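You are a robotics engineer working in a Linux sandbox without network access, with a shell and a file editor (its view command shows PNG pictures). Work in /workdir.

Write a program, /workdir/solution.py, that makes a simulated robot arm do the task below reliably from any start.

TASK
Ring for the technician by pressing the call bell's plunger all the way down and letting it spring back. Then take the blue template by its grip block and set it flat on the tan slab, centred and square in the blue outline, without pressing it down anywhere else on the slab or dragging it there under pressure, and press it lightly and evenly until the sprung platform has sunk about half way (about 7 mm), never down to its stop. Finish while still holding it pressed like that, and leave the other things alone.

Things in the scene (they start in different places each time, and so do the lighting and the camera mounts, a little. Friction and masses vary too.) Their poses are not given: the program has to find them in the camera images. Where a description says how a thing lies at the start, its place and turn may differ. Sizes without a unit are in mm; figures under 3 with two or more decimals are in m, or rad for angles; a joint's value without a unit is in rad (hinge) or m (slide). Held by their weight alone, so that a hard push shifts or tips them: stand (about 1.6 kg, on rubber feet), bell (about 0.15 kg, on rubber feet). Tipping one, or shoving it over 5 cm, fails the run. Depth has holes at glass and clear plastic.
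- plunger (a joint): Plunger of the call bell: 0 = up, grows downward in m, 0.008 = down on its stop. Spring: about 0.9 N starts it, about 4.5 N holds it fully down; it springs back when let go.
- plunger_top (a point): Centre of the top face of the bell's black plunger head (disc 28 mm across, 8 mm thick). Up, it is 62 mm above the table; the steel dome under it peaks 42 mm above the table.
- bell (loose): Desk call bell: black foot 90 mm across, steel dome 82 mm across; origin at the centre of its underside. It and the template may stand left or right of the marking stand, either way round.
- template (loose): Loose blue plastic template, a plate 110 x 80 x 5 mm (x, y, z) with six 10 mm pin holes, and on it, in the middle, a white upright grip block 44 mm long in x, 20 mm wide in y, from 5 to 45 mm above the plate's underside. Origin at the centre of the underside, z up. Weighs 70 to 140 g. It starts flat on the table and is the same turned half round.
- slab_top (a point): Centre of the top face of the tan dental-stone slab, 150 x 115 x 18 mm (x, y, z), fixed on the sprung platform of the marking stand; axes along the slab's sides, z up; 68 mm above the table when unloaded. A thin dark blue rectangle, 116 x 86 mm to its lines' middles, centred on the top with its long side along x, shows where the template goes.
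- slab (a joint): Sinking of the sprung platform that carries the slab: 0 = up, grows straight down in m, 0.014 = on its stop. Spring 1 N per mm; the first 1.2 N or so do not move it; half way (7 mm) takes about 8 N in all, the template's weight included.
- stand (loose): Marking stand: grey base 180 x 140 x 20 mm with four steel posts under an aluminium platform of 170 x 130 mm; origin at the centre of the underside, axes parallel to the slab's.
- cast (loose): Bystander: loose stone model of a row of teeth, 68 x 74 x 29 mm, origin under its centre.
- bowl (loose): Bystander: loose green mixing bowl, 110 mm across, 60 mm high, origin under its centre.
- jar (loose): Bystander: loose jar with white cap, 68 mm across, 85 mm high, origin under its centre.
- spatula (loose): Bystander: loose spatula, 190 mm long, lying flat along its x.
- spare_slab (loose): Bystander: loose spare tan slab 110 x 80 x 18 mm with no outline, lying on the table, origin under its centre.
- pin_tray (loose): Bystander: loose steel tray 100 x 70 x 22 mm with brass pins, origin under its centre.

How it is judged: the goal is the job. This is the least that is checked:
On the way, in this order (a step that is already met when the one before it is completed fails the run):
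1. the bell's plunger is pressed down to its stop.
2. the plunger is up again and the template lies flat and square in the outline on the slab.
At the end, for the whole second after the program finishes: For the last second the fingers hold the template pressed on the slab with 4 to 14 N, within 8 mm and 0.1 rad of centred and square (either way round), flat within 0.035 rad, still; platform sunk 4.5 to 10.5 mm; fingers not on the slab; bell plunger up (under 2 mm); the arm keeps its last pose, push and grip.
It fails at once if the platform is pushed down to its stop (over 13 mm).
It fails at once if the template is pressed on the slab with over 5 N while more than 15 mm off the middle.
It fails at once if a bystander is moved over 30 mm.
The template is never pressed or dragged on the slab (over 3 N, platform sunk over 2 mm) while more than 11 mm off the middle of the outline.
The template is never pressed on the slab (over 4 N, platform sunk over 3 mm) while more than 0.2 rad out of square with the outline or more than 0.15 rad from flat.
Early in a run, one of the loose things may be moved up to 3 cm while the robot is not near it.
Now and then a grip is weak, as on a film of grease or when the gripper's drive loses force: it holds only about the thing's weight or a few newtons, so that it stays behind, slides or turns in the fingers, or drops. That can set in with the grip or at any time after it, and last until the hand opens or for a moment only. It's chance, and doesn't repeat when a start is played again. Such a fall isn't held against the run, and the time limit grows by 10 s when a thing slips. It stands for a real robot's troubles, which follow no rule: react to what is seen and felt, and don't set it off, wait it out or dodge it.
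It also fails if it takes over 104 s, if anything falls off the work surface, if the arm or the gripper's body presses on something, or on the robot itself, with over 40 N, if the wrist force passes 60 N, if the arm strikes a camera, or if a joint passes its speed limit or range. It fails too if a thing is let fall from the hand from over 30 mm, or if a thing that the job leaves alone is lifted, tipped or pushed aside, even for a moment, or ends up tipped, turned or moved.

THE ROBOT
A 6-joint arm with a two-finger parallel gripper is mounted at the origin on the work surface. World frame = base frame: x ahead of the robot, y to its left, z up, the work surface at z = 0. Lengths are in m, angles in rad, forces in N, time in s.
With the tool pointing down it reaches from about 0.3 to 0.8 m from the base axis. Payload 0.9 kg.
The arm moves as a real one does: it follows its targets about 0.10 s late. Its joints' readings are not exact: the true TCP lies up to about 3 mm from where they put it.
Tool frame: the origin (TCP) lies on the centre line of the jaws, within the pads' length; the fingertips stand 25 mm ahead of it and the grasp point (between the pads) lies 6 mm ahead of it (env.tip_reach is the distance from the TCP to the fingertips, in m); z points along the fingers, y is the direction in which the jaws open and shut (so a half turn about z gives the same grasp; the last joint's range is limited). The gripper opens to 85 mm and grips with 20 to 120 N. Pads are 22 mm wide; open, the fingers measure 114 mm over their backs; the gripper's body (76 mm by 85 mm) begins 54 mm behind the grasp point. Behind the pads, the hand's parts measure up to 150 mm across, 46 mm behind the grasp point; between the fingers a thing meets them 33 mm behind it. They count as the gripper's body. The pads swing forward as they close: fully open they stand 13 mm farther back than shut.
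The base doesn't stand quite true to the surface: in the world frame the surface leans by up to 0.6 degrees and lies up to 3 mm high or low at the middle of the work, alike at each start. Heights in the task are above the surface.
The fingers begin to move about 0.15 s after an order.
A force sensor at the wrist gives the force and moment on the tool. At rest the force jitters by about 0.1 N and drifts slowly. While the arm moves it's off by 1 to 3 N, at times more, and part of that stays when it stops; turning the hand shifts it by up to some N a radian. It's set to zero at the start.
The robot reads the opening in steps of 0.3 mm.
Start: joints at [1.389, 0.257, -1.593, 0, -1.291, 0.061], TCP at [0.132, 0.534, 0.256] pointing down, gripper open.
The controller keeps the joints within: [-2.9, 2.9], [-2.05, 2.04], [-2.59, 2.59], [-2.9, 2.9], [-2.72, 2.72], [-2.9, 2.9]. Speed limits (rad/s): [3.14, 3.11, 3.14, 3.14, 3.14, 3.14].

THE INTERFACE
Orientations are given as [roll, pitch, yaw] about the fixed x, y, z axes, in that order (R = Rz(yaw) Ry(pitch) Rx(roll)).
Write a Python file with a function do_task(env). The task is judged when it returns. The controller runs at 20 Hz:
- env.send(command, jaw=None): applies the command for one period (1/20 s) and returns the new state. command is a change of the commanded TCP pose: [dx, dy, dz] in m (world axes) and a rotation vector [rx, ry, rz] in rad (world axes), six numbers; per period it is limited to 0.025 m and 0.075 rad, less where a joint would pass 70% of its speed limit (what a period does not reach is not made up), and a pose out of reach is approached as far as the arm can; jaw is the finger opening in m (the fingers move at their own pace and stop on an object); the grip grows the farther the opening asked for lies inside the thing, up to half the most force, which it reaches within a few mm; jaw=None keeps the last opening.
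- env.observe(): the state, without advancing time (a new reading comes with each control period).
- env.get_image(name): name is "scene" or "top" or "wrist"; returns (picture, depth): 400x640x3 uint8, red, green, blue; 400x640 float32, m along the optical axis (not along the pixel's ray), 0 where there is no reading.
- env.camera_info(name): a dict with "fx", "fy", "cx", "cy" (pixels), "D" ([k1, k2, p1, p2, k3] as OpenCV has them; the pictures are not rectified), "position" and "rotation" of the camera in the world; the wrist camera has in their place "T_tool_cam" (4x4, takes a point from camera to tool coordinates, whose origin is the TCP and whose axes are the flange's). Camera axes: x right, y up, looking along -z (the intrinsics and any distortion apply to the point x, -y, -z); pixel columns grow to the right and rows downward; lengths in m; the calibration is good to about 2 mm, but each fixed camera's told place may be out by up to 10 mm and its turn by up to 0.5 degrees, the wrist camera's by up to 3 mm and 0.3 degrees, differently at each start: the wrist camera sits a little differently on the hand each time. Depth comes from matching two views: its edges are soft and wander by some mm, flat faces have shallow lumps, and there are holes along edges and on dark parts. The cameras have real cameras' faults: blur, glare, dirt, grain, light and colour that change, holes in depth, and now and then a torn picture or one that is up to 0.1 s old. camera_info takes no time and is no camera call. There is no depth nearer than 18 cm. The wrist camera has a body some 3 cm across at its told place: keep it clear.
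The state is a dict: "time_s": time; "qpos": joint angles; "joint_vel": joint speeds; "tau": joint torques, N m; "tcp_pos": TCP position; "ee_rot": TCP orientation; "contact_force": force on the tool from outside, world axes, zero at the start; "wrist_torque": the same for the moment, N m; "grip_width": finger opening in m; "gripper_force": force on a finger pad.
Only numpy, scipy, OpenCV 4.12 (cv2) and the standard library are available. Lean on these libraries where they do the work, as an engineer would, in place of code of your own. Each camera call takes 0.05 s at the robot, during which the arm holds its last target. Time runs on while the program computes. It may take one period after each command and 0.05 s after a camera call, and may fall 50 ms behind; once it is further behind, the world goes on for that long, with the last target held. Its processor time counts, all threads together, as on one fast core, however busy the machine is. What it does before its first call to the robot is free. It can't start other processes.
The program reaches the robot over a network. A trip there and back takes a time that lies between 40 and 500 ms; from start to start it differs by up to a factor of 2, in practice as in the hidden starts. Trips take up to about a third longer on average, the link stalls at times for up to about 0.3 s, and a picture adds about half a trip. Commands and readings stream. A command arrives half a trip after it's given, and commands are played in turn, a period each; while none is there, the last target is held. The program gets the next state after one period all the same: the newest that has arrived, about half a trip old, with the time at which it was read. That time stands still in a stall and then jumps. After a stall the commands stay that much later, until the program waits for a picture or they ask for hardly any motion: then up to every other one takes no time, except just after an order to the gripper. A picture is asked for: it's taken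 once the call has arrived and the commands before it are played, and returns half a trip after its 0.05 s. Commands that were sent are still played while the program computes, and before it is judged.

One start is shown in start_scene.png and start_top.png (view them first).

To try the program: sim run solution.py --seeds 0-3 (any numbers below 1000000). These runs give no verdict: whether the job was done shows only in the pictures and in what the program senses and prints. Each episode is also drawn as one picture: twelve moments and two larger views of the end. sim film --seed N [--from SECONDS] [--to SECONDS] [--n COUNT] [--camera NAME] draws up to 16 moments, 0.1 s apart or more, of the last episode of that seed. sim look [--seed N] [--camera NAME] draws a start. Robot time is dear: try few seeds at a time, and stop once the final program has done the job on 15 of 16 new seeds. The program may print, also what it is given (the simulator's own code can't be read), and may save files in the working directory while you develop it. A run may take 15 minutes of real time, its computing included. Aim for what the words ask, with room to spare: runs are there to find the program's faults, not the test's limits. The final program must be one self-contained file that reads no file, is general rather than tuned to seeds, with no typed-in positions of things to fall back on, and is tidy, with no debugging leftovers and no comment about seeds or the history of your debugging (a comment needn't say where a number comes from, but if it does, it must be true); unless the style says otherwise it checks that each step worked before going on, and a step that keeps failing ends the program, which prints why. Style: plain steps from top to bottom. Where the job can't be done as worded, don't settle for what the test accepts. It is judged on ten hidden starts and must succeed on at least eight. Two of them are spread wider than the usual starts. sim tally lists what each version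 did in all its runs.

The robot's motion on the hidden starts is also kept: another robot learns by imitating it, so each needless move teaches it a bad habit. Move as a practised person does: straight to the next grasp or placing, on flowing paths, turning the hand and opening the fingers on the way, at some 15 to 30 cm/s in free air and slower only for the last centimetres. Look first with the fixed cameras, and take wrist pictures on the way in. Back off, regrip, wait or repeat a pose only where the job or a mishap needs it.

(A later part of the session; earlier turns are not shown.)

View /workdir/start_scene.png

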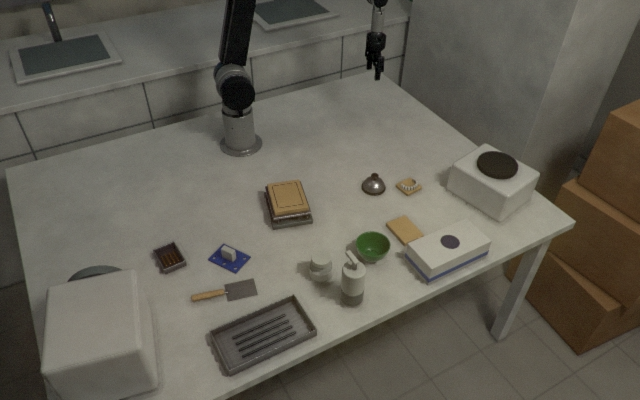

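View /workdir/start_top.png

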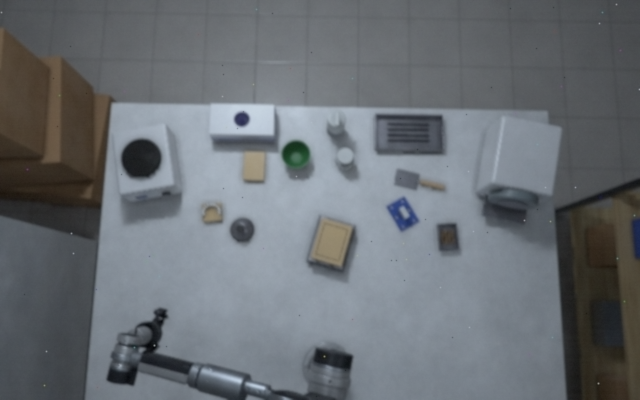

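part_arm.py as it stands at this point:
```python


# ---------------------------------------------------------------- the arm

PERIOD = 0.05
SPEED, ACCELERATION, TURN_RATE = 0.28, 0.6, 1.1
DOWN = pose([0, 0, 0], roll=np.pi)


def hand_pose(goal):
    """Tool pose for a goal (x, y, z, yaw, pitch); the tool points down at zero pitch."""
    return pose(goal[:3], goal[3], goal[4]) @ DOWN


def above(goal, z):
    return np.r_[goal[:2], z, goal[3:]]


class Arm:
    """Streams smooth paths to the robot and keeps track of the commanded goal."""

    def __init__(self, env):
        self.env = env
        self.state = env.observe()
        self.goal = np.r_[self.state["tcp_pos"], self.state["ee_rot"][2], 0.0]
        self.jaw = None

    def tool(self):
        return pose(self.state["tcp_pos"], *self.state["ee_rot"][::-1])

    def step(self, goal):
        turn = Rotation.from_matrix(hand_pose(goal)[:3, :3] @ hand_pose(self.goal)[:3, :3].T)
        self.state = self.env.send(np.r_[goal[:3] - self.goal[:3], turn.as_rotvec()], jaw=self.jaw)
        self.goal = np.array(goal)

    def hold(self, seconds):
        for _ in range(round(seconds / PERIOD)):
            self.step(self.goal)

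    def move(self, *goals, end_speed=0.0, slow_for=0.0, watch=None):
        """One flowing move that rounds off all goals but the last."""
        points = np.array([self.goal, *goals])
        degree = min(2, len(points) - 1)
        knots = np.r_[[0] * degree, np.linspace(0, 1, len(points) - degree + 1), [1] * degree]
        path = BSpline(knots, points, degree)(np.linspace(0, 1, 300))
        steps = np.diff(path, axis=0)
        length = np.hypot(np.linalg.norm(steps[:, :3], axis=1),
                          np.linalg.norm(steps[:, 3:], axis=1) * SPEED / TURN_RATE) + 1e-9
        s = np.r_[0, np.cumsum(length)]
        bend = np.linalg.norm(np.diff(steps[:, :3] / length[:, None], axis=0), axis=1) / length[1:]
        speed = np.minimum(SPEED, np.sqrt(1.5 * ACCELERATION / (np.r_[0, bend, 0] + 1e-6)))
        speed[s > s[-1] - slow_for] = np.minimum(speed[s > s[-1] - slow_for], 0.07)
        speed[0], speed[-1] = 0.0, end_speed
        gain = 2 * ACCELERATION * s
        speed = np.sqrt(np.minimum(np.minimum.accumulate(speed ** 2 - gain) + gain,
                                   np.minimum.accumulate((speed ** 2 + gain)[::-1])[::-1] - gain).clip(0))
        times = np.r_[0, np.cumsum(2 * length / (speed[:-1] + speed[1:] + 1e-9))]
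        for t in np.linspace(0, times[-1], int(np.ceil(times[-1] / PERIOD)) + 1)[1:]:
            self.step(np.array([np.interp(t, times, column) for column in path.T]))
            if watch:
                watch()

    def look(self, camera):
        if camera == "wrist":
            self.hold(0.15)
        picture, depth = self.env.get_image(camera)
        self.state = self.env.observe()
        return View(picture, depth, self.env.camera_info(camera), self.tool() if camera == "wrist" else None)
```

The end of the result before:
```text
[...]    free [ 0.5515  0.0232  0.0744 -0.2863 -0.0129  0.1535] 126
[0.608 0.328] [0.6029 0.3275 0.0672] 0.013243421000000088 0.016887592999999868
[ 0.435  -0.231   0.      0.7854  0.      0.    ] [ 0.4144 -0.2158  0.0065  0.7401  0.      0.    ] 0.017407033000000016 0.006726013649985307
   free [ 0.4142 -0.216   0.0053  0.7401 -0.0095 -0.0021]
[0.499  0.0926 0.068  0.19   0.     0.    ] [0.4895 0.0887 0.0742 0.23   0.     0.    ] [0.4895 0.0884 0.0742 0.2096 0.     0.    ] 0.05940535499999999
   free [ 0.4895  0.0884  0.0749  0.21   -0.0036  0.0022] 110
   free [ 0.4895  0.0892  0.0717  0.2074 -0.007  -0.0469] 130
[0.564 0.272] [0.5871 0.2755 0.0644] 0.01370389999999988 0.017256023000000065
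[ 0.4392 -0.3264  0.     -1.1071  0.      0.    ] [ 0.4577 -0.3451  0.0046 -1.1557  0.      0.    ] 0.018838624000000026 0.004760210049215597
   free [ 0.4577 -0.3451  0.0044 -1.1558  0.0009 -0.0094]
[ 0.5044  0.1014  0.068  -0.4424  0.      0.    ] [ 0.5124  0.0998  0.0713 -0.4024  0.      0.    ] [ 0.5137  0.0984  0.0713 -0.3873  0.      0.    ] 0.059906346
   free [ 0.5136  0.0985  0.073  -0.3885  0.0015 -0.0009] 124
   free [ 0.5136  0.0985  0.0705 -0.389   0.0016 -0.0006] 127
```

```bash
cd /workdir; python3 - <<'E'
s=open('part_arm.py').read()
s=s.replace('''(x, y, z, yaw, pitch); the tool points down at zero pitch."""
    return pose(goal[:3], goal[3], goal[4]) @ DOWN
''','''(x, y, z, yaw, pitch, roll); with no pitch or roll it points down."""
    return pose(goal[:3], *goal[3:]) @ DOWN


def goal_for(tool, near_yaw):
    roll, pitch, yaw = Rotation.from_matrix((tool @ DOWN)[:3, :3]).as_euler("xyz")
    return np.r_[tool[:3, 3], near_yaw + (yaw - near_yaw + np.pi) % (2 * np.pi) - np.pi, pitch, roll]
''').replace('self.state["ee_rot"][2], 0.0]','self.state["ee_rot"][2], 0.0, 0.0]')
open('part_arm.py','w').write(s)
E
cat > part_task.py <<'E'

def look_goal(T,z,yaw,back): return np.r_[T[:2,3]-back*np.array([np.cos(yaw),np.sin(yaw)]),z,yaw,0,0]
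def f(T): return None if T is None else np.r_[T[:3,3],Rotation.from_matrix(T[:3,:3]).as_euler('xyz')[::-1]]
def tr(arm,ref):
    s=arm.state; print('  %.2f cmd %.1f z %.1f'%(s['time_s'],(arm.goal[2]-ref)*1e3,(s['tcp_pos'][2]-ref)*1e3),s['contact_force'].round(2),s['wrist_torque'].round(3),s['grip_width'],round(s['gripper_force'],1))
def do_task(env):
    arm=Arm(env); s=Survey(arm.look('top')); t,sl,b=s.template(),s.slab(),s.bell()
    arm.jaw=0.0
    g=look_goal(b,0.16,0.3,0.02); arm.move(np.array([.45,.4,.25,.8,0,0]),g)
    p=CloseUp(arm.look('wrist')).plunger(b)
    top=p[2]+env.tip_reach; g=np.r_[p[:2],top+.004,g[3:]]
    arm.move(above(g,top+.04),g,end_speed=.02,slow_for=.02,watch=lambda:tr(arm,top))
    base=arm.state['contact_force'][2]
    for i in range(80):
        F=arm.state['contact_force'][2]-base
        if F>8: break
        floor=min(top-.005,arm.state['tcp_pos'][2]-np.clip((4.5-F)/450,0,.008)-.001)
        arm.step(above(g,max(arm.goal[2]-.001,min(floor,arm.goal[2])))); tr(arm,top)
    for i in range(14):
        arm.step(above(g,arm.goal[2]+.001)); tr(arm,top)
    arm.jaw=0.044
    g=look_goal(t,0.15,yaw_of(t),0.02); arm.move(above(arm.goal,.17),g)
    T=CloseUp(arm.look('wrist')).template(g[3])
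    G=pose([0,0,PLATE_TOP+.004+env.tip_reach])@DOWN
    g=goal_for(T@G,g[3]); arm.move(above(g,g[2]+.08),above(g,g[2]+.04),g,slow_for=.015)
    arm.jaw=.012
    for i in range(20): arm.step(g); tr(arm,g[2])
    g2=look_goal(sl,0.17,yaw_of(sl),0.02); arm.move(above(g,g[2]+.05),above(g,.17),g2)
    c=CloseUp(arm.look('wrist')); H=c.held(np.linalg.inv(G)); S=c.outline(c.rough_slab(sl),H); print(f(H),f(S))
    H=pose(H[:3,3],yaw_of(H),0,np.pi)
    g=goal_for(S@np.linalg.inv(H),g2[3]); top=g[2]
    arm.move(above(g,top+.03),above(g,top+.004),end_speed=.02,slow_for=.02,watch=lambda:tr(arm,top))
    base=arm.state['contact_force'][2]
    for i in range(35):
        arm.step(above(g,max(arm.goal[2]-.001,top-.007))); tr(arm,top)
    c=CloseUp(arm.look('wrist')); H=c.held(H); S[2,3]-=.007; S=c.outline(S,H); print(f(H),f(S),f(np.linalg.inv(S)@c.view.tool@H))
E
cat part_view.py part_close.py part_arm.py part_task.py log.py > fly.py; sim run fly.py --seeds 0-1
```

```text
seed 0: ran (20.52 s, 0.26 s of it while the program computed)
  peaks (forces smoothed over 0.04 s; joint_speed as a share of its limit): {'wrist_N': 10.58, 'joint_speed': 0.2}
  printed:
      5.12 cmd 65.8 z 67.5 [ 5.32 -4.62 -0.05] [-0.157 -0.2   -0.048] 0.0 0.0
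      5.17 cmd 64.1 z 67.4 [ 5.41 -4.94 -0.13] [-0.166 -0.193 -0.053] 0.0 0.0
      5.22 cmd 61.2 z 67.2 [ 5.61 -4.78  0.06] [-0.164 -0.194 -0.049] 0.0 0.0
      5.26 cmd 57.1 z 67.1 [ 5.57 -4.74 -0.01] [-0.163 -0.196 -0.048] 0.0 0.0
      5.31 cmd 51.5 z 67.0 [ 5.57 -4.71 -0.23] [-0.16  -0.188 -0.053] 0.0 0.0
      5.36 cmd 44.5 z 66.9 [ 5.53 -4.59  0.08] [-0.158 -0.192 -0.056] 0.0 0.0
      5.39 cmd 37.1 z 66.9 [ 5.5  -4.6  -0.05] [-0.157 -0.189 -0.056] 0.0 0.0
      5.47 cmd 30.9 z 66.9 [ 5.44 -4.56  0.05] [-0.159 -0.193 -0.051] 0.0 0.0
      5.53 cmd 26.0 z 66.3 [ 5.47 -4.69  0.33] [-0.164 -0.177 -0.045] 0.0 0.0
      5.58 cmd 22.4 z 65.3 [ 5.29 -4.54  0.53] [-0.155 -0.187 -0.047] 0.0 0.0
      5.62 cmd 19.0 z 62.8 [ 4.88 -4.44  0.61] [-0.162 -0.169 -0.044] 0.0 0.0
      5.67 cmd 15.6 z 58.8 [ 6.03 -4.9   0.9 ] [-0.187 -0.195 -0.052] 0.0 0.0
      5.72 cmd 12.2 z 53.5 [ 6.   -5.33  1.03] [-0.172 -0.19  -0.049] 0.0 0.0
      5.78 cmd 8.8 z 47.0 [ 5.73 -5.31  0.63] [-0.159 -0.199 -0.051] 0.0 0.0
      5.83 cmd 5.7 z 39.6 [ 6.17 -5.24  0.23] [-0.165 -0.218 -0.05 ] 0.0 0.0
      5.88 cmd 4.0 z 32.4 [ 6.18 -5.15  0.03] [-0.158 -0.225 -0.048] 0.0 0.0
      5.92 cmd 3.0 z 26.4 [ 6.11 -4.62  0.  ] [-0.155 -0.201 -0.054] 0.0 0.0
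      5.97 cmd 2.0 z 22.2 [ 5.83 -4.84 -0.13] [-0.154 -0.196 -0.052] 0.0 0.0
      6.03 cmd 1.0 z 19.3 [ 5.61 -4.34  0.12] [-0.157 -0.195 -0.042] 0.0 0.0
      6.07 cmd 0.0 z 17.3 [ 5.61 -4.27  0.23] [-0.154 -0.199 -0.058] 0.0 0.0
      6.12 cmd -1.0 z 14.9 [ 5.48 -4.46  0.01] [-0.159 -0.19  -0.051] 0.0 0.0
      6.17 cmd -2.0 z 12.4 [ 5.44 -4.78  0.45] [-0.154 -0.205 -0.057] 0.0 0.0
      6.22 cmd -3.0 z 9.2 [ 5.58 -5.26  0.09] [-0.175 -0.212 -0.054] 0.0 0.0
      6.28 cmd -4.0 z 6.3 [ 5.1  -4.68 -0.29] [-0.159 -0.191 -0.05 ] 0.0 0.0
      6.33 cmd -5.0 z 4.5 [ 5.36 -4.75  0.09] [-0.148 -0.191 -0.056] 0.0 0.0
      6.37 cmd -5.0 z 3.7 [ 5.5  -4.74 -0.07] [-0.162 -0.191 -0.054] 0.0 0.0
      6.40 cmd -5.3 z 3.0 [ 5.59 -4.69 -0.16] [-0.154 -0.201 -0.046] 0.0 0.0
      6.45 cmd -6.0 z 2.1 [ 5.59 -4.54  0.06] [-0.157 -0.193 -0.053] 0.0 0.0
      6.53 cmd -6.9 z 0.7 [ 5.41 -4.91  0.02] [-0.16  -0.198 -0.052] 0.0 0.0
      6.57 cmd -7.9 z -0.2 [ 5.32 -4.98 -0.09] [-0.155 -0.192 -0.061] 0.0 0.0
      6.62 cmd -8.9 z -1.4 [ 5.74 -4.53  0.71] [-0.177 -0.247 -0.052] 0.0 0.4
      6.67 cmd -9.9 z -2.4 [ 5.85 -4.79  1.3 ] [-0.169 -0.187 -0.054] 0.0 0.6
      6.72 cmd -10.5 z -3.4 [ 6.05 -4.85  1.77] [-0.202 -0.232 -0.05 ] 0.0 0.9
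      6.78 cmd -10.6 z -4.0 [ 5.83 -4.99  1.88] [-0.221 -0.254 -0.05 ] 0.0 1.0
      6.83 cmd -10.9 z -4.4 [ 5.59 -4.83  2.34] [-0.213 -0.214 -0.052] 0.0 1.1
      6.88 cmd -10.9 z -4.8 [ 5.63 -4.79  2.67] [-0.218 -0.204 -0.058] 0.0 1.2
      6.93 cmd -10.9 z -5.6 [ 5.61 -4.83  3.09] [-0.217 -0.195 -0.047] 0.0 1.4
      6.96 cmd -10.9 z -6.0 [ 5.47 -5.03  3.09] [-0.234 -0.195 -0.048] 0.0 1.5
      7.01 cmd -10.9 z -7.0 [ 5.64 -5.21  3.58] [-0.262 -0.212 -0.052] 0.0 1.7
      7.07 cmd -10.9 z -8.2 [ 5.7  -5.27  4.  ] [-0.283 -0.24  -0.054] 0.0 2.0
      7.12 cmd -10.9 z -9.2 [ 5.91 -5.27  4.78] [-0.298 -0.284 -0.049] 0.0 2.4
      7.17 cmd -10.9 z -9.4 [ 5.13 -4.71 10.5 ] [-0.216 -0.128 -0.048] 0.0 5.3
      7.22 cmd -9.9 z -9.4 [ 5.09 -4.78 10.51] [-0.209 -0.094 -0.044] 0.0 5.1
      7.28 cmd -8.9 z -9.4 [ 4.76 -4.65 10.55] [-0.181 -0.015 -0.051] 0.0 5.3
      7.33 cmd -7.9 z -9.4 [ 4.65 -4.62 10.56] [-0.187 -0.014 -0.055] 0.0 5.3
      7.38 cmd -6.9 z -9.4 [ 4.92 -4.66 10.61] [-0.188 -0.012 -0.053] 0.0 5.3
      7.42 cmd -5.9 z -9.4 [ 4.67 -4.66 10.51] [-0.189 -0.017 -0.052] 0.0 5.3
      7.47 cmd -4.9 z -9.4 [ 4.72 -4.79 10.69] [-0.187 -0.013 -0.053] 0.0 5.3
      7.53 cmd -3.9 z -9.4 [ 4.72 -4.7  10.61] [-0.187 -0.016 -0.053] 0.0 5.3
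      7.58 cmd -2.9 z -9.4 [ 4.71 -4.64 10.68] [-0.185 -0.021 -0.049] 0.0 5.3
      7.62 cmd -1.9 z -9.4 [ 4.67 -4.65 10.49] [-0.184 -0.018 -0.051] 0.0 5.3
      7.67 cmd -0.9 z -9.4 [ 4.71 -4.68 10.69] [-0.184 -0.018 -0.049] 0.0 5.3
      7.71 cmd 0.1 z -9.4 [ 4.85 -4.73 10.63] [-0.192 -0.051 -0.053] 0.0 5.3
      7.72 cmd 1.1 z -9.4 [ 5.52 -4.98 10.28] [-0.244 -0.206 -0.045] 0.0 5.1
      7.78 cmd 2.1 z -9.4 [ 7.37 -5.41  9.72] [-0.338 -0.535 -0.044] 0.0 4.8
      7.83 cmd 3.1 z -9.2 [ 8.3  -5.64  4.86] [-0.371 -0.691 -0.045] 0.0 2.4
      12.15 cmd 0.0 z 30.5 [ 6.71 -5.86 -0.53] [-0.199 -0.21  -0.063] 0.0441 0.0
      12.22 cmd 0.0 z 20.6 [ 5.86 -5.72 -0.12] [-0.196 -0.198 -0.067] 0.0441 0.0
      12.28 cmd 0.0 z 15.8 [ 5.66 -5.27 -0.5 ] [-0.185 -0.193 -0.058] 0.0441 0.0
      12.32 cmd 0.0 z 12.1 [ 5.83 -5.41 -0.04] [-0.188 -0.206 -0.056] 0.0441 0.0
      12.38 cmd 0.0 z 8.9 [ 5.8  -5.58 -0.23] [-0.195 -0.215 -0.066] 0.0441 0.0
      12.41 cmd 0.0 z 6.8 [ 5.57 -5.37 -0.22] [-0.191 -0.197 -0.061] 0.0441 0.0
      12.46 cmd 0.0 z 3.9 [ 5.64 -5.4  -0.01] [-0.191 -0.208 -0.059] 0.0441 0.0
      12.53 cmd 0.0 z 1.1 [ 5.96 -5.24 -0.14] [-0.193 -0.207 -0.059] 0.0441 0.0
      12.57 cmd 0.0 z 0.6 [ 5.97 -5.42 -0.28] [-0.197 -0.209 -0.064] 0.0441 0.0
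      12.62 cmd 0.0 z 0.6 [ 6.15 -5.58  0.05] [-0.186 -0.211 -0.056] 0.04263 0.0
      12.68 cmd 0.0 z 0.6 [ 6.06 -5.66 -0.04] [-0.202 -0.208 -0.061] 0.035574 0.0
      12.72 cmd 0.0 z 0.6 [ 6.02 -5.54  0.05] [-0.195 -0.215 -0.062] 0.028224 0.0
      12.78 cmd 0.0 z 0.6 [ 5.81 -6.89  0.22] [-0.282 -0.199 -0.073] 0.02058 0.0
      12.81 cmd 0.0 z 0.7 [ 3.6  -5.36 12.24] [-0.068  0.327 -0.057] 0.019403999999999998 61.8
      12.85 cmd 0.0 z 0.7 [ 5.57 -5.67 10.55] [-0.071 -0.042 -0.058] 0.019403999999999998 61.3
      12.91 cmd 0.0 z 0.7 [ 5.74 -5.69 10.17] [-0.059 -0.07  -0.058] 0.019403999999999998 61.3
      12.97 cmd 0.0 z 0.7 [ 5.74 -5.71 10.29] [-0.059 -0.069 -0.065] 0.019403999999999998 61.3
      13.03 cmd 0.0 z 0.7 [ 5.76 -5.6  10.26] [-0.061 -0.07  -0.063] 0.019403999999999998 61.3
      13.08 cmd 0.0 z 0.7 [ 5.75 -5.61 10.3 ] [-0.055 -0.068 -0.057] 0.019403999999999998 61.3
      13.13 cmd 0.0 z 0.7 [ 5.69 -5.56 10.35] [-0.062 -0.071 -0.067] 0.019403999999999998 61.3
    [-0.0013  0.0005  0.035  -0.001  -0.0004  3.1416] [ 0.4915  0.0962  0.0739 -0.3942  0.      0.    ]
      15.89 cmd 60.5 z 61.7 [ 5.67 -9.87 -1.18] [-0.337 -0.192 -0.106] 0.019403999999999998 59.7
      15.94 cmd 58.6 z 61.7 [ 5.6  -9.72 -1.18] [-0.338 -0.194 -0.1  ] 0.019403999999999998 59.7
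      15.97 cmd 55.3 z 61.7 [ 5.51 -9.67 -1.14] [-0.333 -0.189 -0.098] 0.019403999999999998 59.7
      16.02 cmd 50.7 z 61.7 [ 5.69 -9.94 -1.13] [-0.335 -0.2   -0.105] 0.019403999999999998 59.7
      16.09 cmd 44.7 z 61.7 [ 5.6  -9.84 -1.06] [-0.331 -0.186 -0.102] 0.019403999999999998 59.7
      16.12 cmd 37.5 z 61.7 [ 5.73 -9.8  -1.27] [-0.343 -0.207 -0.103] 0.019403999999999998 59.7
      16.18 cmd 31.2 z 61.7 [ 5.53 -9.82 -1.11] [-0.336 -0.191 -0.104] 0.019403999999999998 59.7
      16.25 cmd 26.2 z 61.7 [  5.54 -10.03  -1.14] [-0.344 -0.169 -0.092] 0.019403999999999998 59.7
      16.28 cmd 22.5 z 61.7 [ 5.25 -9.78 -0.73] [-0.316 -0.166 -0.101] 0.019403999999999998 59.7
      16.33 cmd 19.1 z 60.5 [ 5.48 -9.69  0.02] [-0.313 -0.175 -0.099] 0.019403999999999998 59.7
      16.38 cmd 15.7 z 57.3 [  4.97 -10.04  -0.12] [-0.313 -0.177 -0.103] 0.019403999999999998 59.7
      16.40 cmd 12.3 z 55.8 [  4.75 -10.17   0.04] [-0.324 -0.171 -0.104] 0.019403999999999998 59.7
      16.49 cmd 8.8 z 44.0 [ 5.7  -9.67 -0.88] [-0.337 -0.196 -0.098] 0.019403999999999998 59.7
      16.54 cmd 5.7 z 36.5 [ 5.48 -9.71 -1.58] [-0.341 -0.209 -0.094] 0.019403999999999998 59.7
      16.59 cmd 4.0 z 30.1 [  5.43 -10.13  -2.2 ] [-0.352 -0.202 -0.098] 0.019403999999999998 59.7
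      16.64 cmd 3.0 z 25.2 [ 6.16 -9.67 -1.9 ] [-0.333 -0.233 -0.1  ] 0.019403999999999998 59.7
      16.68 cmd 2.0 z 23.2 [ 5.56 -9.61 -1.45] [-0.348 -0.196 -0.1  ] 0.019403999999999998 59.7
      16.73 cmd 1.0 z 21.1 [ 5.53 -9.37 -1.2 ] [-0.344 -0.184 -0.103] 0.019403999999999998 59.7
      16.80 cmd 0.0 z 17.6 [ 6.02 -9.62 -0.69] [-0.335 -0.208 -0.104] 0.019403999999999998 59.7
      16.84 cmd -1.0 z 15.1 [ 6.22 -9.7  -0.85] [-0.327 -0.213 -0.101] 0.019403999999999998 59.7
      16.90 cmd -2.0 z 11.0 [ 6.39 -9.75 -0.99] [-0.338 -0.206 -0.102] 0.019403999999999998 59.7
      16.94 cmd -3.0 z 8.2 [  5.77 -10.15  -1.66] [-0.343 -0.199 -0.097] 0.019403999999999998 59.7
      16.96 cmd -4.0 z 7.1 [  5.56 -10.17  -1.57] [-0.342 -0.198 -0.097] 0.019403999999999998 59.7
      17.01 cmd -5.0 z 4.8 [  5.79 -10.21  -1.35] [-0.34  -0.197 -0.103] 0.019403999999999998 59.7
      17.08 cmd -6.0 z 2.9 [ 5.78 -9.87 -0.73] [-0.325 -0.196 -0.103] 0.019403999999999998 59.7
      17.12 cmd -7.0 z 2.2 [ 5.66 -9.67 -0.6 ] [-0.331 -0.197 -0.1  ] 0.019403999999999998 59.7
      17.19 cmd -7.0 z 1.2 [ 5.77 -9.85 -0.94] [-0.33  -0.19  -0.098] 0.019403999999999998 59.7
      17.23 cmd -7.0 z 0.4 [  5.74 -10.02  -0.95] [-0.334 -0.197 -0.108] 0.019403999999999998 59.7
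      17.28 cmd -7.0 z -0.6 [ 5.67 -9.7  -1.02] [-0.335 -0.198 -0.099] 0.019403999999999998 59.7
      17.33 cmd -7.0 z -1.5 [ 5.26 -9.78  0.74] [-0.402 -0.119 -0.114] 0.019403999999999998 60.0
      17.38 cmd -7.0 z -2.3 [  5.11 -10.09   1.51] [-0.431 -0.103 -0.111] 0.019403999999999998 60.0
      17.43 cmd -7.0 z -3.2 [  4.79 -10.05   2.48] [-0.458 -0.054 -0.107] 0.019403999999999998 60.2
      17.49 cmd -7.0 z -4.5 [  4.63 -10.24   3.72] [-0.495 -0.007 -0.108] 0.019403999999999998 60.3
      17.52 cmd -7.0 z -5.1 [ 4.54 -9.96  4.07] [-0.487 -0.002 -0.103] 0.019403999999999998 60.4
      17.59 cmd -7.0 z -5.9 [  4.65 -10.03   4.73] [-0.468 -0.037 -0.102] 0.019403999999999998 60.4
      17.63 cmd -7.0 z -6.1 [  4.56 -10.09   4.88] [-0.465 -0.026 -0.11 ] 0.019403999999999998 60.4
      17.68 cmd -7.0 z -6.1 [  4.47 -10.29   5.08] [-0.475 -0.017 -0.116] 0.019403999999999998 60.4
      17.73 cmd -7.0 z -6.1 [  4.36 -10.16   5.02] [-0.472 -0.015 -0.102] 0.019403999999999998 60.4
      17.77 cmd -7.0 z -6.1 [  4.37 -10.29   5.08] [-0.475 -0.003 -0.108] 0.019403999999999998 60.4
      17.81 cmd -7.0 z -6.1 [  4.44 -10.17   5.02] [-0.481 -0.017 -0.111] 0.019403999999999998 60.4
      17.90 cmd -7.0 z -6.1 [  4.41 -10.19   5.21] [-0.474 -0.007 -0.116] 0.019403999999999998 60.4
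      17.95 cmd -7.0 z -6.1 [  4.41 -10.19   5.06] [-0.471 -0.003 -0.108] 0.019403999999999998 60.4
      17.99 cmd -7.0 z -6.1 [  4.49 -10.18   5.16] [-0.48  -0.011 -0.109] 0.019403999999999998 60.4
      18.04 cmd -7.0 z -6.1 [  4.45 -10.21   5.07] [-0.479 -0.006 -0.11 ] 0.019403999999999998 60.4
      18.09 cmd -7.0 z -6.1 [  4.33 -10.29   5.17] [-0.472 -0.013 -0.11 ] 0.019403999999999998 60.4
      18.12 cmd -7.0 z -6.1 [  4.53 -10.17   5.12] [-0.477 -0.002 -0.101] 0.019403999999999998 60.4
      18.17 cmd -7.0 z -6.1 [  4.48 -10.1    5.15] [-0.477 -0.006 -0.11 ] 0.019403999999999998 60.4
      18.19 cmd -7.0 z -6.1 [  4.42 -10.26   5.18] [-0.479 -0.009 -0.106] 0.019403999999999998 60.4
      18.24 cmd -7.0 z -6.1 [  4.49 -10.29   5.02] [-0.478 -0.005 -0.106] 0.019403999999999998 60.4
      18.32 cmd -7.0 z -6.1 [  4.49 -10.36   5.14] [-0.482 -0.007 -0.11 ] 0.019403999999999998 60.4
    [-0.0013  0.0006  0.0353 -0.0004 -0.0033  3.1416] [ 0.4914  0.096   0.0669 -0.3974  0.      0.    ] [0.0002 0.0006 0.0006 0.0027 0.0029 0.0003]
    saved 4 t 19.0667
seed 1: ran (23.39 s, 0.29 s of it while the program computed)
  peaks (forces smoothed over 0.04 s; joint_speed as a share of its limit): {'wrist_N': 8.25, 'joint_speed': 0.37}
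  printed:
      5.56 cmd 65.0 z 66.4 [-4.64 -0.45  0.13] [-0.003  0.016 -0.002] 0.0 0.0
      5.62 cmd 63.9 z 66.2 [-4.91 -0.37  0.09] [-0.008  0.015 -0.006] 0.0 0.0
      5.67 cmd 61.9 z 66.1 [-4.83 -0.34  0.08] [-0.001  0.019 -0.002] 0.0 0.0
      5.72 cmd 58.9 z 66.1 [-4.96 -0.43  0.13] [0.006 0.019 0.007] 0.0 0.0
      5.78 cmd 54.9 z 66.0 [-5.06 -0.34  0.12] [-0.     0.017 -0.007] 0.0 0.0
      5.83 cmd 49.6 z 66.0 [-4.86 -0.63  0.2 ] [-0.005  0.013 -0.015] 0.0 0.0
      5.88 cmd 42.9 z 66.0 [-4.99 -0.56  0.1 ] [-0.001  0.012 -0.004] 0.0 0.0
      5.93 cmd 36.4 z 66.0 [-5.02 -0.44  0.07] [-0.004  0.028 -0.005] 0.0 0.0
      5.97 cmd 30.6 z 65.9 [-5.18 -0.52  0.11] [-0.007  0.025 -0.012] 0.0 0.0
      6.03 cmd 25.9 z 65.7 [-5.25 -0.42  0.01] [-0.005  0.042 -0.003] 0.0 0.0
      6.09 cmd 22.4 z 65.1 [-5.23 -0.07  0.37] [ 0.013  0.048 -0.01 ] 0.0 0.0
      6.13 cmd 19.0 z 64.2 [-4.97 -0.07  0.26] [ 0.014  0.043 -0.008] 0.0 0.0
      6.18 cmd 15.7 z 62.2 [-5.29 -0.25  0.61] [ 0.012  0.049 -0.005] 0.0 0.0
      6.23 cmd 12.3 z 59.0 [-5.44  0.26  0.65] [ 0.013  0.046 -0.003] 0.0 0.0
      6.28 cmd 8.8 z 54.4 [-4.88 -0.54  0.53] [-0.002  0.028 -0.006] 0.0 0.0
      6.33 cmd 5.7 z 48.3 [-5.14 -0.59 -0.15] [-0.009  0.013 -0.017] 0.0 0.0
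      6.38 cmd 4.0 z 42.5 [-5.03 -0.38 -0.06] [-0.024 -0.013  0.001] 0.0 0.0
      6.42 cmd 3.0 z 36.4 [-4.25 -0.48  0.2 ] [-0.027 -0.019 -0.006] 0.0 0.0
      6.47 cmd 2.0 z 29.8 [-4.4  -0.86 -0.85] [-0.026 -0.008 -0.016] 0.0 0.0
      6.52 cmd 1.0 z 24.6 [-4.68 -1.01 -0.54] [-0.017  0.002  0.002] 0.0 0.0
      6.56 cmd 0.0 z 21.4 [-4.74 -0.3  -0.28] [-0.011  0.01  -0.008] 0.0 0.0
      6.61 cmd -1.0 z 18.6 [-4.91 -0.54 -0.4 ] [-0.014  0.011 -0.011] 0.0 0.0
      6.69 cmd -2.0 z 14.4 [-5.15 -1.01  0.74] [-0.005  0.012 -0.013] 0.0 0.0
      6.74 cmd -3.0 z 11.6 [-4.85 -1.06  0.4 ] [-0.003  0.013 -0.012] 0.0 0.0
      6.79 cmd -4.0 z 8.9 [-4.92 -0.59 -0.56] [-0.009  0.022 -0.012] 0.0 0.0
      6.84 cmd -5.0 z 6.8 [-4.92 -0.28 -0.77] [-0.011  0.012 -0.002] 0.0 0.0
      6.85 cmd -5.0 z 6.5 [-4.82 -0.31 -0.5 ] [-0.004  0.022  0.001] 0.0 0.0
      6.88 cmd -5.0 z 5.8 [-4.62 -0.46 -0.21] [-0.013  0.017 -0.006] 0.0 0.0
      6.92 cmd -5.0 z 4.9 [-5.02 -0.39 -0.09] [ 0.001  0.02  -0.01 ] 0.0 0.0
      7.02 cmd -5.0 z 3.3 [-4.66 -0.66  0.23] [-0.005  0.015 -0.01 ] 0.0 0.0
      7.07 cmd -5.7 z 2.0 [-4.63 -0.8   0.03] [-0.003  0.028 -0.016] 0.0 0.0
      7.14 cmd -6.7 z 0.1 [-4.92 -0.39  0.17] [-0.012  0.031 -0.007] 0.0 0.0
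      7.17 cmd -7.7 z -0.8 [-5.1  -0.41 -0.1 ] [-0.006  0.022 -0.011] 0.0 0.0
      7.22 cmd -8.7 z -2.0 [-4.6  -1.02  0.6 ] [-0.041 -0.042 -0.007] 0.0 0.4
      7.28 cmd -9.7 z -3.0 [-4.56 -1.16  1.11] [-0.043 -0.024 -0.004] 0.0 0.7
      7.33 cmd -10.7 z -3.7 [-4.47 -1.15  1.6 ] [-0.084 -0.078 -0.005] 0.0 0.8
      7.39 cmd -11.0 z -4.0 [-4.33 -1.22  1.78] [-0.102 -0.103 -0.01 ] 0.0 0.9
      7.41 cmd -11.0 z -4.0 [-4.27 -1.23  1.98] [-0.097 -0.106 -0.013] 0.0 0.9
      7.46 cmd -11.0 z -4.0 [-4.37 -1.15  2.25] [-0.095 -0.071 -0.014] 0.0 0.9
      7.53 cmd -11.0 z -4.9 [-4.37 -1.21  2.21] [-0.114 -0.107 -0.005] 0.0 1.1
      7.58 cmd -11.0 z -5.6 [-4.22 -1.29  2.7 ] [-0.133 -0.127 -0.004] 0.0 1.2
      7.62 cmd -11.0 z -6.6 [-3.51 -0.24  2.96] [ 0.052 -0.269 -0.013] 0.0 1.5
      7.67 cmd -11.0 z -7.7 [-3.05 -0.64  3.47] [ 0.046 -0.305 -0.006] 0.0 1.7
      7.72 cmd -11.0 z -8.7 [-2.88 -0.51  3.96] [ 0.017 -0.328  0.001] 0.0 1.9
      7.78 cmd -11.0 z -9.5 [-2.69 -0.69  4.45] [-0.015 -0.374 -0.005] 0.0 2.1
      7.83 cmd -11.0 z -9.8 [-3.21 -0.18  8.35] [ 0.066 -0.296 -0.013] 0.0 4.2
      7.88 cmd -10.0 z -9.8 [-3.22 -0.2   8.3 ] [ 0.073 -0.278 -0.004] 0.0 4.1
      7.94 cmd -9.0 z -9.8 [-3.14 -0.2   8.27] [ 0.075 -0.283 -0.005] 0.0 4.0
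      7.98 cmd -8.0 z -9.8 [-3.22 -0.26  8.26] [ 0.067 -0.281 -0.005] 0.0 4.0
      8.03 cmd -7.0 z -9.8 [-3.15 -0.28  8.27] [ 0.08  -0.278 -0.01 ] 0.0 4.1
      8.07 cmd -6.0 z -9.8 [-3.14 -0.19  8.3 ] [ 0.066 -0.279 -0.009] 0.0 4.0
      8.13 cmd -5.0 z -9.8 [-3.2  -0.12  8.23] [ 0.074 -0.283 -0.001] 0.0 4.0
      8.18 cmd -4.0 z -9.8 [-3.02 -0.16  8.29] [ 0.077 -0.282 -0.008] 0.0 4.0
      8.24 cmd -3.0 z -9.8 [-3.26 -0.25  8.29] [ 0.071 -0.276 -0.011] 0.0 4.0
      8.28 cmd -2.0 z -9.8 [-3.2  -0.13  8.22] [ 0.068 -0.276 -0.009] 0.0 4.0
      8.32 cmd -1.0 z -9.8 [-3.29 -0.21  8.21] [ 0.071 -0.278 -0.013] 0.0 4.0
      8.37 cmd 0.0 z -9.8 [-3.29 -0.2   8.37] [ 0.072 -0.28  -0.002] 0.0 4.0
      8.42 cmd 1.0 z -9.8 [-3.17 -0.21  8.35] [ 0.075 -0.285 -0.004] 0.0 4.0
      8.49 cmd 2.0 z -9.8 [-1.22 -1.1   7.57] [-0.113 -0.64  -0.009] 0.0 3.7
      8.54 cmd 3.0 z -9.8 [-1.43 -1.88  6.57] [-0.283 -0.623 -0.005] 0.0 3.3
      14.00 cmd 0.0 z 34.7 [-7.17  6.49 -0.22] [ 0.026  0.031 -0.136] 0.0441 0.0
      14.03 cmd 0.0 z 30.4 [-7.4   6.47 -0.79] [ 0.03   0.033 -0.136] 0.0441 0.0
      14.07 cmd 0.0 z 22.7 [-7.04  6.78 -0.62] [ 0.034  0.044 -0.134] 0.0441 0.0
      14.15 cmd 0.0 z 14.7 [-6.73  6.75 -0.26] [ 0.027  0.034 -0.144] 0.0441 0.0
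      14.19 cmd 0.0 z 11.8 [-6.6   6.48  0.61] [ 0.037  0.035 -0.131] 0.0441 0.0
      14.24 cmd 0.0 z 8.8 [-7.23  6.82  0.56] [ 0.041  0.033 -0.135] 0.0441 0.0
      14.31 cmd 0.0 z 5.0 [-7.16  6.76  0.03] [ 0.031  0.03  -0.135] 0.0441 0.0
      14.34 cmd 0.0 z 3.3 [-7.42  6.84  0.1 ] [ 0.033  0.032 -0.13 ] 0.0441 0.0
      14.39 cmd 0.0 z 1.3 [-7.3   6.75 -0.27] [ 0.041  0.039 -0.143] 0.0441 0.0
      14.46 cmd 0.0 z 0.3 [-7.39  6.98 -0.5 ] [ 0.037  0.037 -0.141] 0.0441 0.0
      14.51 cmd 0.0 z 0.3 [-7.15  7.08 -0.12] [ 0.038  0.023 -0.139] 0.04263 0.0
      14.56 cmd 0.0 z 0.3 [-7.19  6.89 -0.11] [ 0.023  0.032 -0.133] 0.035574 0.0
      14.58 cmd 0.0 z 0.3 [-7.46  6.92 -0.28] [ 0.036  0.024 -0.133] 0.032046 0.0
      14.59 cmd 0.0 z 0.3 [-7.21  6.89 -0.18] [ 0.028  0.03  -0.139] 0.030576 0.0
      14.64 cmd 0.0 z 0.3 [-7.3   6.98  0.02] [ 0.033  0.035 -0.134] 0.023226 0.0
      14.74 cmd 0.0 z 0.4 [-6.44  6.42  7.76] [-0.076  0.128 -0.162] 0.019403999999999998 61.9
      14.79 cmd 0.0 z 0.4 [-6.2   6.36  7.44] [-0.081  0.095 -0.157] 0.019403999999999998 61.9
      14.86 cmd 0.0 z 0.4 [-6.17  6.42  7.42] [-0.085  0.094 -0.162] 0.019403999999999998 61.9
      14.90 cmd 0.0 z 0.4 [-6.23  6.52  7.4 ] [-0.08   0.097 -0.166] 0.019403999999999998 61.9
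      14.93 cmd 0.0 z 0.4 [-6.2   6.31  7.49] [-0.092  0.09  -0.156] 0.019403999999999998 61.9
    [ 0.0003 -0.0023  0.0348  0.0005  0.0043  3.1416] [0.6365 0.0362 0.0728 0.3474 0.     0.    ]
      18.62 cmd 61.8 z 63.1 [-4.53 -0.84 -1.3 ] [-0.002  0.018 -0.011] 0.019403999999999998 60.6
      18.69 cmd 60.3 z 63.1 [-4.27 -0.77 -1.2 ] [-0.011  0.025 -0.006] 0.019403999999999998 60.6
      18.73 cmd 57.6 z 63.0 [-4.38 -0.93 -1.18] [-0.008  0.023 -0.007] 0.019403999999999998 60.6
      18.78 cmd 53.8 z 63.0 [-4.58 -0.7  -1.18] [ 0.005  0.029 -0.005] 0.019403999999999998 60.6
      18.82 cmd 48.7 z 63.0 [-4.35 -0.78 -1.15] [-0.012  0.026 -0.005] 0.019403999999999998 60.6
      18.88 cmd 42.3 z 63.0 [-4.53 -0.79 -1.22] [-0.011  0.025 -0.011] 0.019403999999999998 60.6
      18.89 cmd 35.7 z 63.0 [-4.44 -0.77 -1.2 ] [-0.009  0.023 -0.007] 0.019403999999999998 60.6
      18.94 cmd 30.0 z 62.9 [-4.42 -0.84 -1.19] [-0.002  0.024  0.   ] 0.019403999999999998 60.6
      19.04 cmd 25.5 z 62.6 [-4.76 -0.81 -1.03] [ 0.001  0.03  -0.001] 0.019403999999999998 60.6
      19.09 cmd 22.1 z 61.7 [-4.71 -0.73 -0.85] [ 0.005  0.035 -0.012] 0.019403999999999998 60.6
      19.12 cmd 18.8 z 60.4 [-5.43 -1.12 -1.04] [ 0.003  0.072 -0.008] 0.019403999999999998 60.6
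      19.18 cmd 15.5 z 57.5 [-5.47 -1.03 -0.54] [ 0.016  0.054 -0.006] 0.019403999999999998 60.6
      19.24 cmd 12.2 z 51.3 [-4.06 -0.61 -0.54] [ 0.003  0.035 -0.002] 0.019403999999999998 60.6
      19.29 cmd 8.8 z 45.2 [-4.12 -0.65 -1.4 ] [ 0.008  0.007 -0.005] 0.019403999999999998 60.6
      19.34 cmd 5.7 z 38.1 [-4.42 -0.78 -1.55] [-0.011 -0.017  0.002] 0.019403999999999998 60.6
      19.38 cmd 4.0 z 33.6 [-3.67 -1.49 -2.08] [-0.028 -0.059  0.   ] 0.019403999999999998 60.6
      19.43 cmd 3.0 z 28.6 [-4.26 -0.99 -1.75] [-0.03   0.035 -0.007] 0.019403999999999998 60.6
      19.48 cmd 2.0 z 25.0 [-4.87 -1.17 -1.48] [-0.006  0.029 -0.006] 0.019403999999999998 60.6
      19.54 cmd 1.0 z 22.1 [-4.57 -1.27 -1.23] [-0.018  0.011 -0.01 ] 0.019403999999999998 60.6
      19.59 cmd 0.0 z 19.4 [-4.64 -0.97 -1.05] [-0.015  0.014 -0.003] 0.019403999999999998 60.6
      19.64 cmd -1.0 z 16.5 [-5.11 -1.13 -0.74] [-0.01   0.019 -0.004] 0.019403999999999998 60.6
      19.68 cmd -2.0 z 13.9 [-5.37 -1.04 -1.04] [-0.008  0.024  0.001] 0.019403999999999998 60.6
      19.71 cmd -3.0 z 12.4 [-4.99 -1.21 -1.04] [-0.008  0.031 -0.009] 0.019403999999999998 60.6
      19.76 cmd -4.0 z 9.5 [-4.27 -0.97 -1.29] [-0.005  0.016 -0.004] 0.019403999999999998 60.6
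      19.82 cmd -5.0 z 6.6 [-4.17 -0.95 -1.47] [-0.008  0.017 -0.012] 0.019403999999999998 60.6
      19.87 cmd -6.0 z 5.6 [-4.32 -0.8  -1.35] [-0.011  0.002 -0.009] 0.019403999999999998 60.6
      19.92 cmd -7.0 z 4.6 [-4.48 -0.79 -1.01] [-0.008  0.015 -0.011] 0.019403999999999998 60.6
      19.98 cmd -7.0 z 3.4 [-4.8  -0.78 -1.11] [-0.01   0.021 -0.011] 0.019403999999999998 60.6
      20.04 cmd -7.0 z 1.9 [-4.96 -0.61 -1.05] [-0.011  0.03  -0.004] 0.019403999999999998 60.6
      20.08 cmd -7.0 z 0.9 [-4.96 -0.61 -1.16] [-0.011  0.028 -0.006] 0.019403999999999998 60.6
      20.13 cmd -7.0 z -0.4 [-4.86 -0.56 -1.02] [-0.001  0.029 -0.008] 0.019403999999999998 60.6
      20.18 cmd -7.0 z -1.4 [-4.9  -0.85  1.07] [ 0.07   0.045 -0.012] 0.019403999999999998 60.8
      20.23 cmd -7.0 z -2.3 [-4.9  -0.63  2.03] [ 0.066  0.072 -0.004] 0.019403999999999998 61.0
      20.28 cmd -7.0 z -3.2 [-5.18 -1.04  2.9 ] [ 0.066  0.083 -0.005] 0.019403999999999998 61.2
      20.32 cmd -7.0 z -4.0 [-4.96 -1.29  3.67] [ 0.061  0.106 -0.013] 0.019403999999999998 61.3
      20.37 cmd -7.0 z -4.8 [-4.77 -1.49  4.26] [ 0.066  0.068 -0.   ] 0.019403999999999998 61.4
      20.43 cmd -7.0 z -5.5 [-4.33 -1.26  4.55] [ 0.069  0.017 -0.012] 0.019403999999999998 61.4
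      20.48 cmd -7.0 z -5.7 [-4.24 -1.43  4.87] [ 0.068 -0.002 -0.013] 0.019403999999999998 61.5
      20.52 cmd -7.0 z -5.7 [-3.99 -1.36  5.12] [ 0.075 -0.038 -0.009] 0.019403999999999998 61.5
      20.57 cmd -7.0 z -5.7 [-3.98 -1.49  5.06] [ 0.071 -0.048 -0.012] 0.019403999999999998 61.5
      20.62 cmd -7.0 z -5.7 [-4.04 -1.49  5.13] [ 0.07  -0.046 -0.01 ] 0.019403999999999998 61.5
      20.68 cmd -7.0 z -5.7 [-3.9 -1.4  5.2] [ 0.067 -0.046 -0.016] 0.019403999999999998 61.5
      20.74 cmd -7.0 z -5.7 [-3.92 -1.38  5.15] [ 0.071 -0.056 -0.015] 0.019403999999999998 61.5
      20.79 cmd -7.0 z -5.7 [-3.93 -1.3   5.21] [ 0.079 -0.048 -0.008] 0.019403999999999998 61.5
      20.84 cmd -7.0 z -5.7 [-3.98 -1.44  5.18] [ 0.076 -0.051 -0.01 ] 0.019403999999999998 61.5
      20.88 cmd -7.0 z -5.7 [-3.94 -1.43  5.13] [ 0.073 -0.059 -0.006] 0.019403999999999998 61.5
      20.89 cmd -7.0 z -5.7 [-4.   -1.36  5.09] [ 0.07  -0.041 -0.01 ] 0.019403999999999998 61.5
      20.94 cmd -7.0 z -5.7 [-3.92 -1.43  5.06] [ 0.075 -0.052 -0.015] 0.019403999999999998 61.5
      21.02 cmd -7.0 z -5.7 [-3.96 -1.5   5.1 ] [ 0.077 -0.051 -0.011] 0.019403999999999998 61.5
      21.08 cmd -7.0 z -5.7 [-4.   -1.36  5.12] [ 0.071 -0.052 -0.013] 0.019403999999999998 61.5
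      21.12 cmd -7.0 z -5.7 [-3.96 -1.42  5.13] [ 0.072 -0.054 -0.008] 0.019403999999999998 61.5
    [ 0.0004 -0.0023  0.0348 -0.0004  0.0014  3.1416] [0.6375 0.0357 0.0658 0.3504 0.     0.    ] [ 0.0002  0.0009  0.0012 -0.0019 -0.0032 -0.0006]
    saved 5 t 21.8917
seed 0 drawn, picture: /workdir/pics/film_22_0.png
seed 1 drawn, picture: /workdir/pics/film_22_1.png
2 run
```

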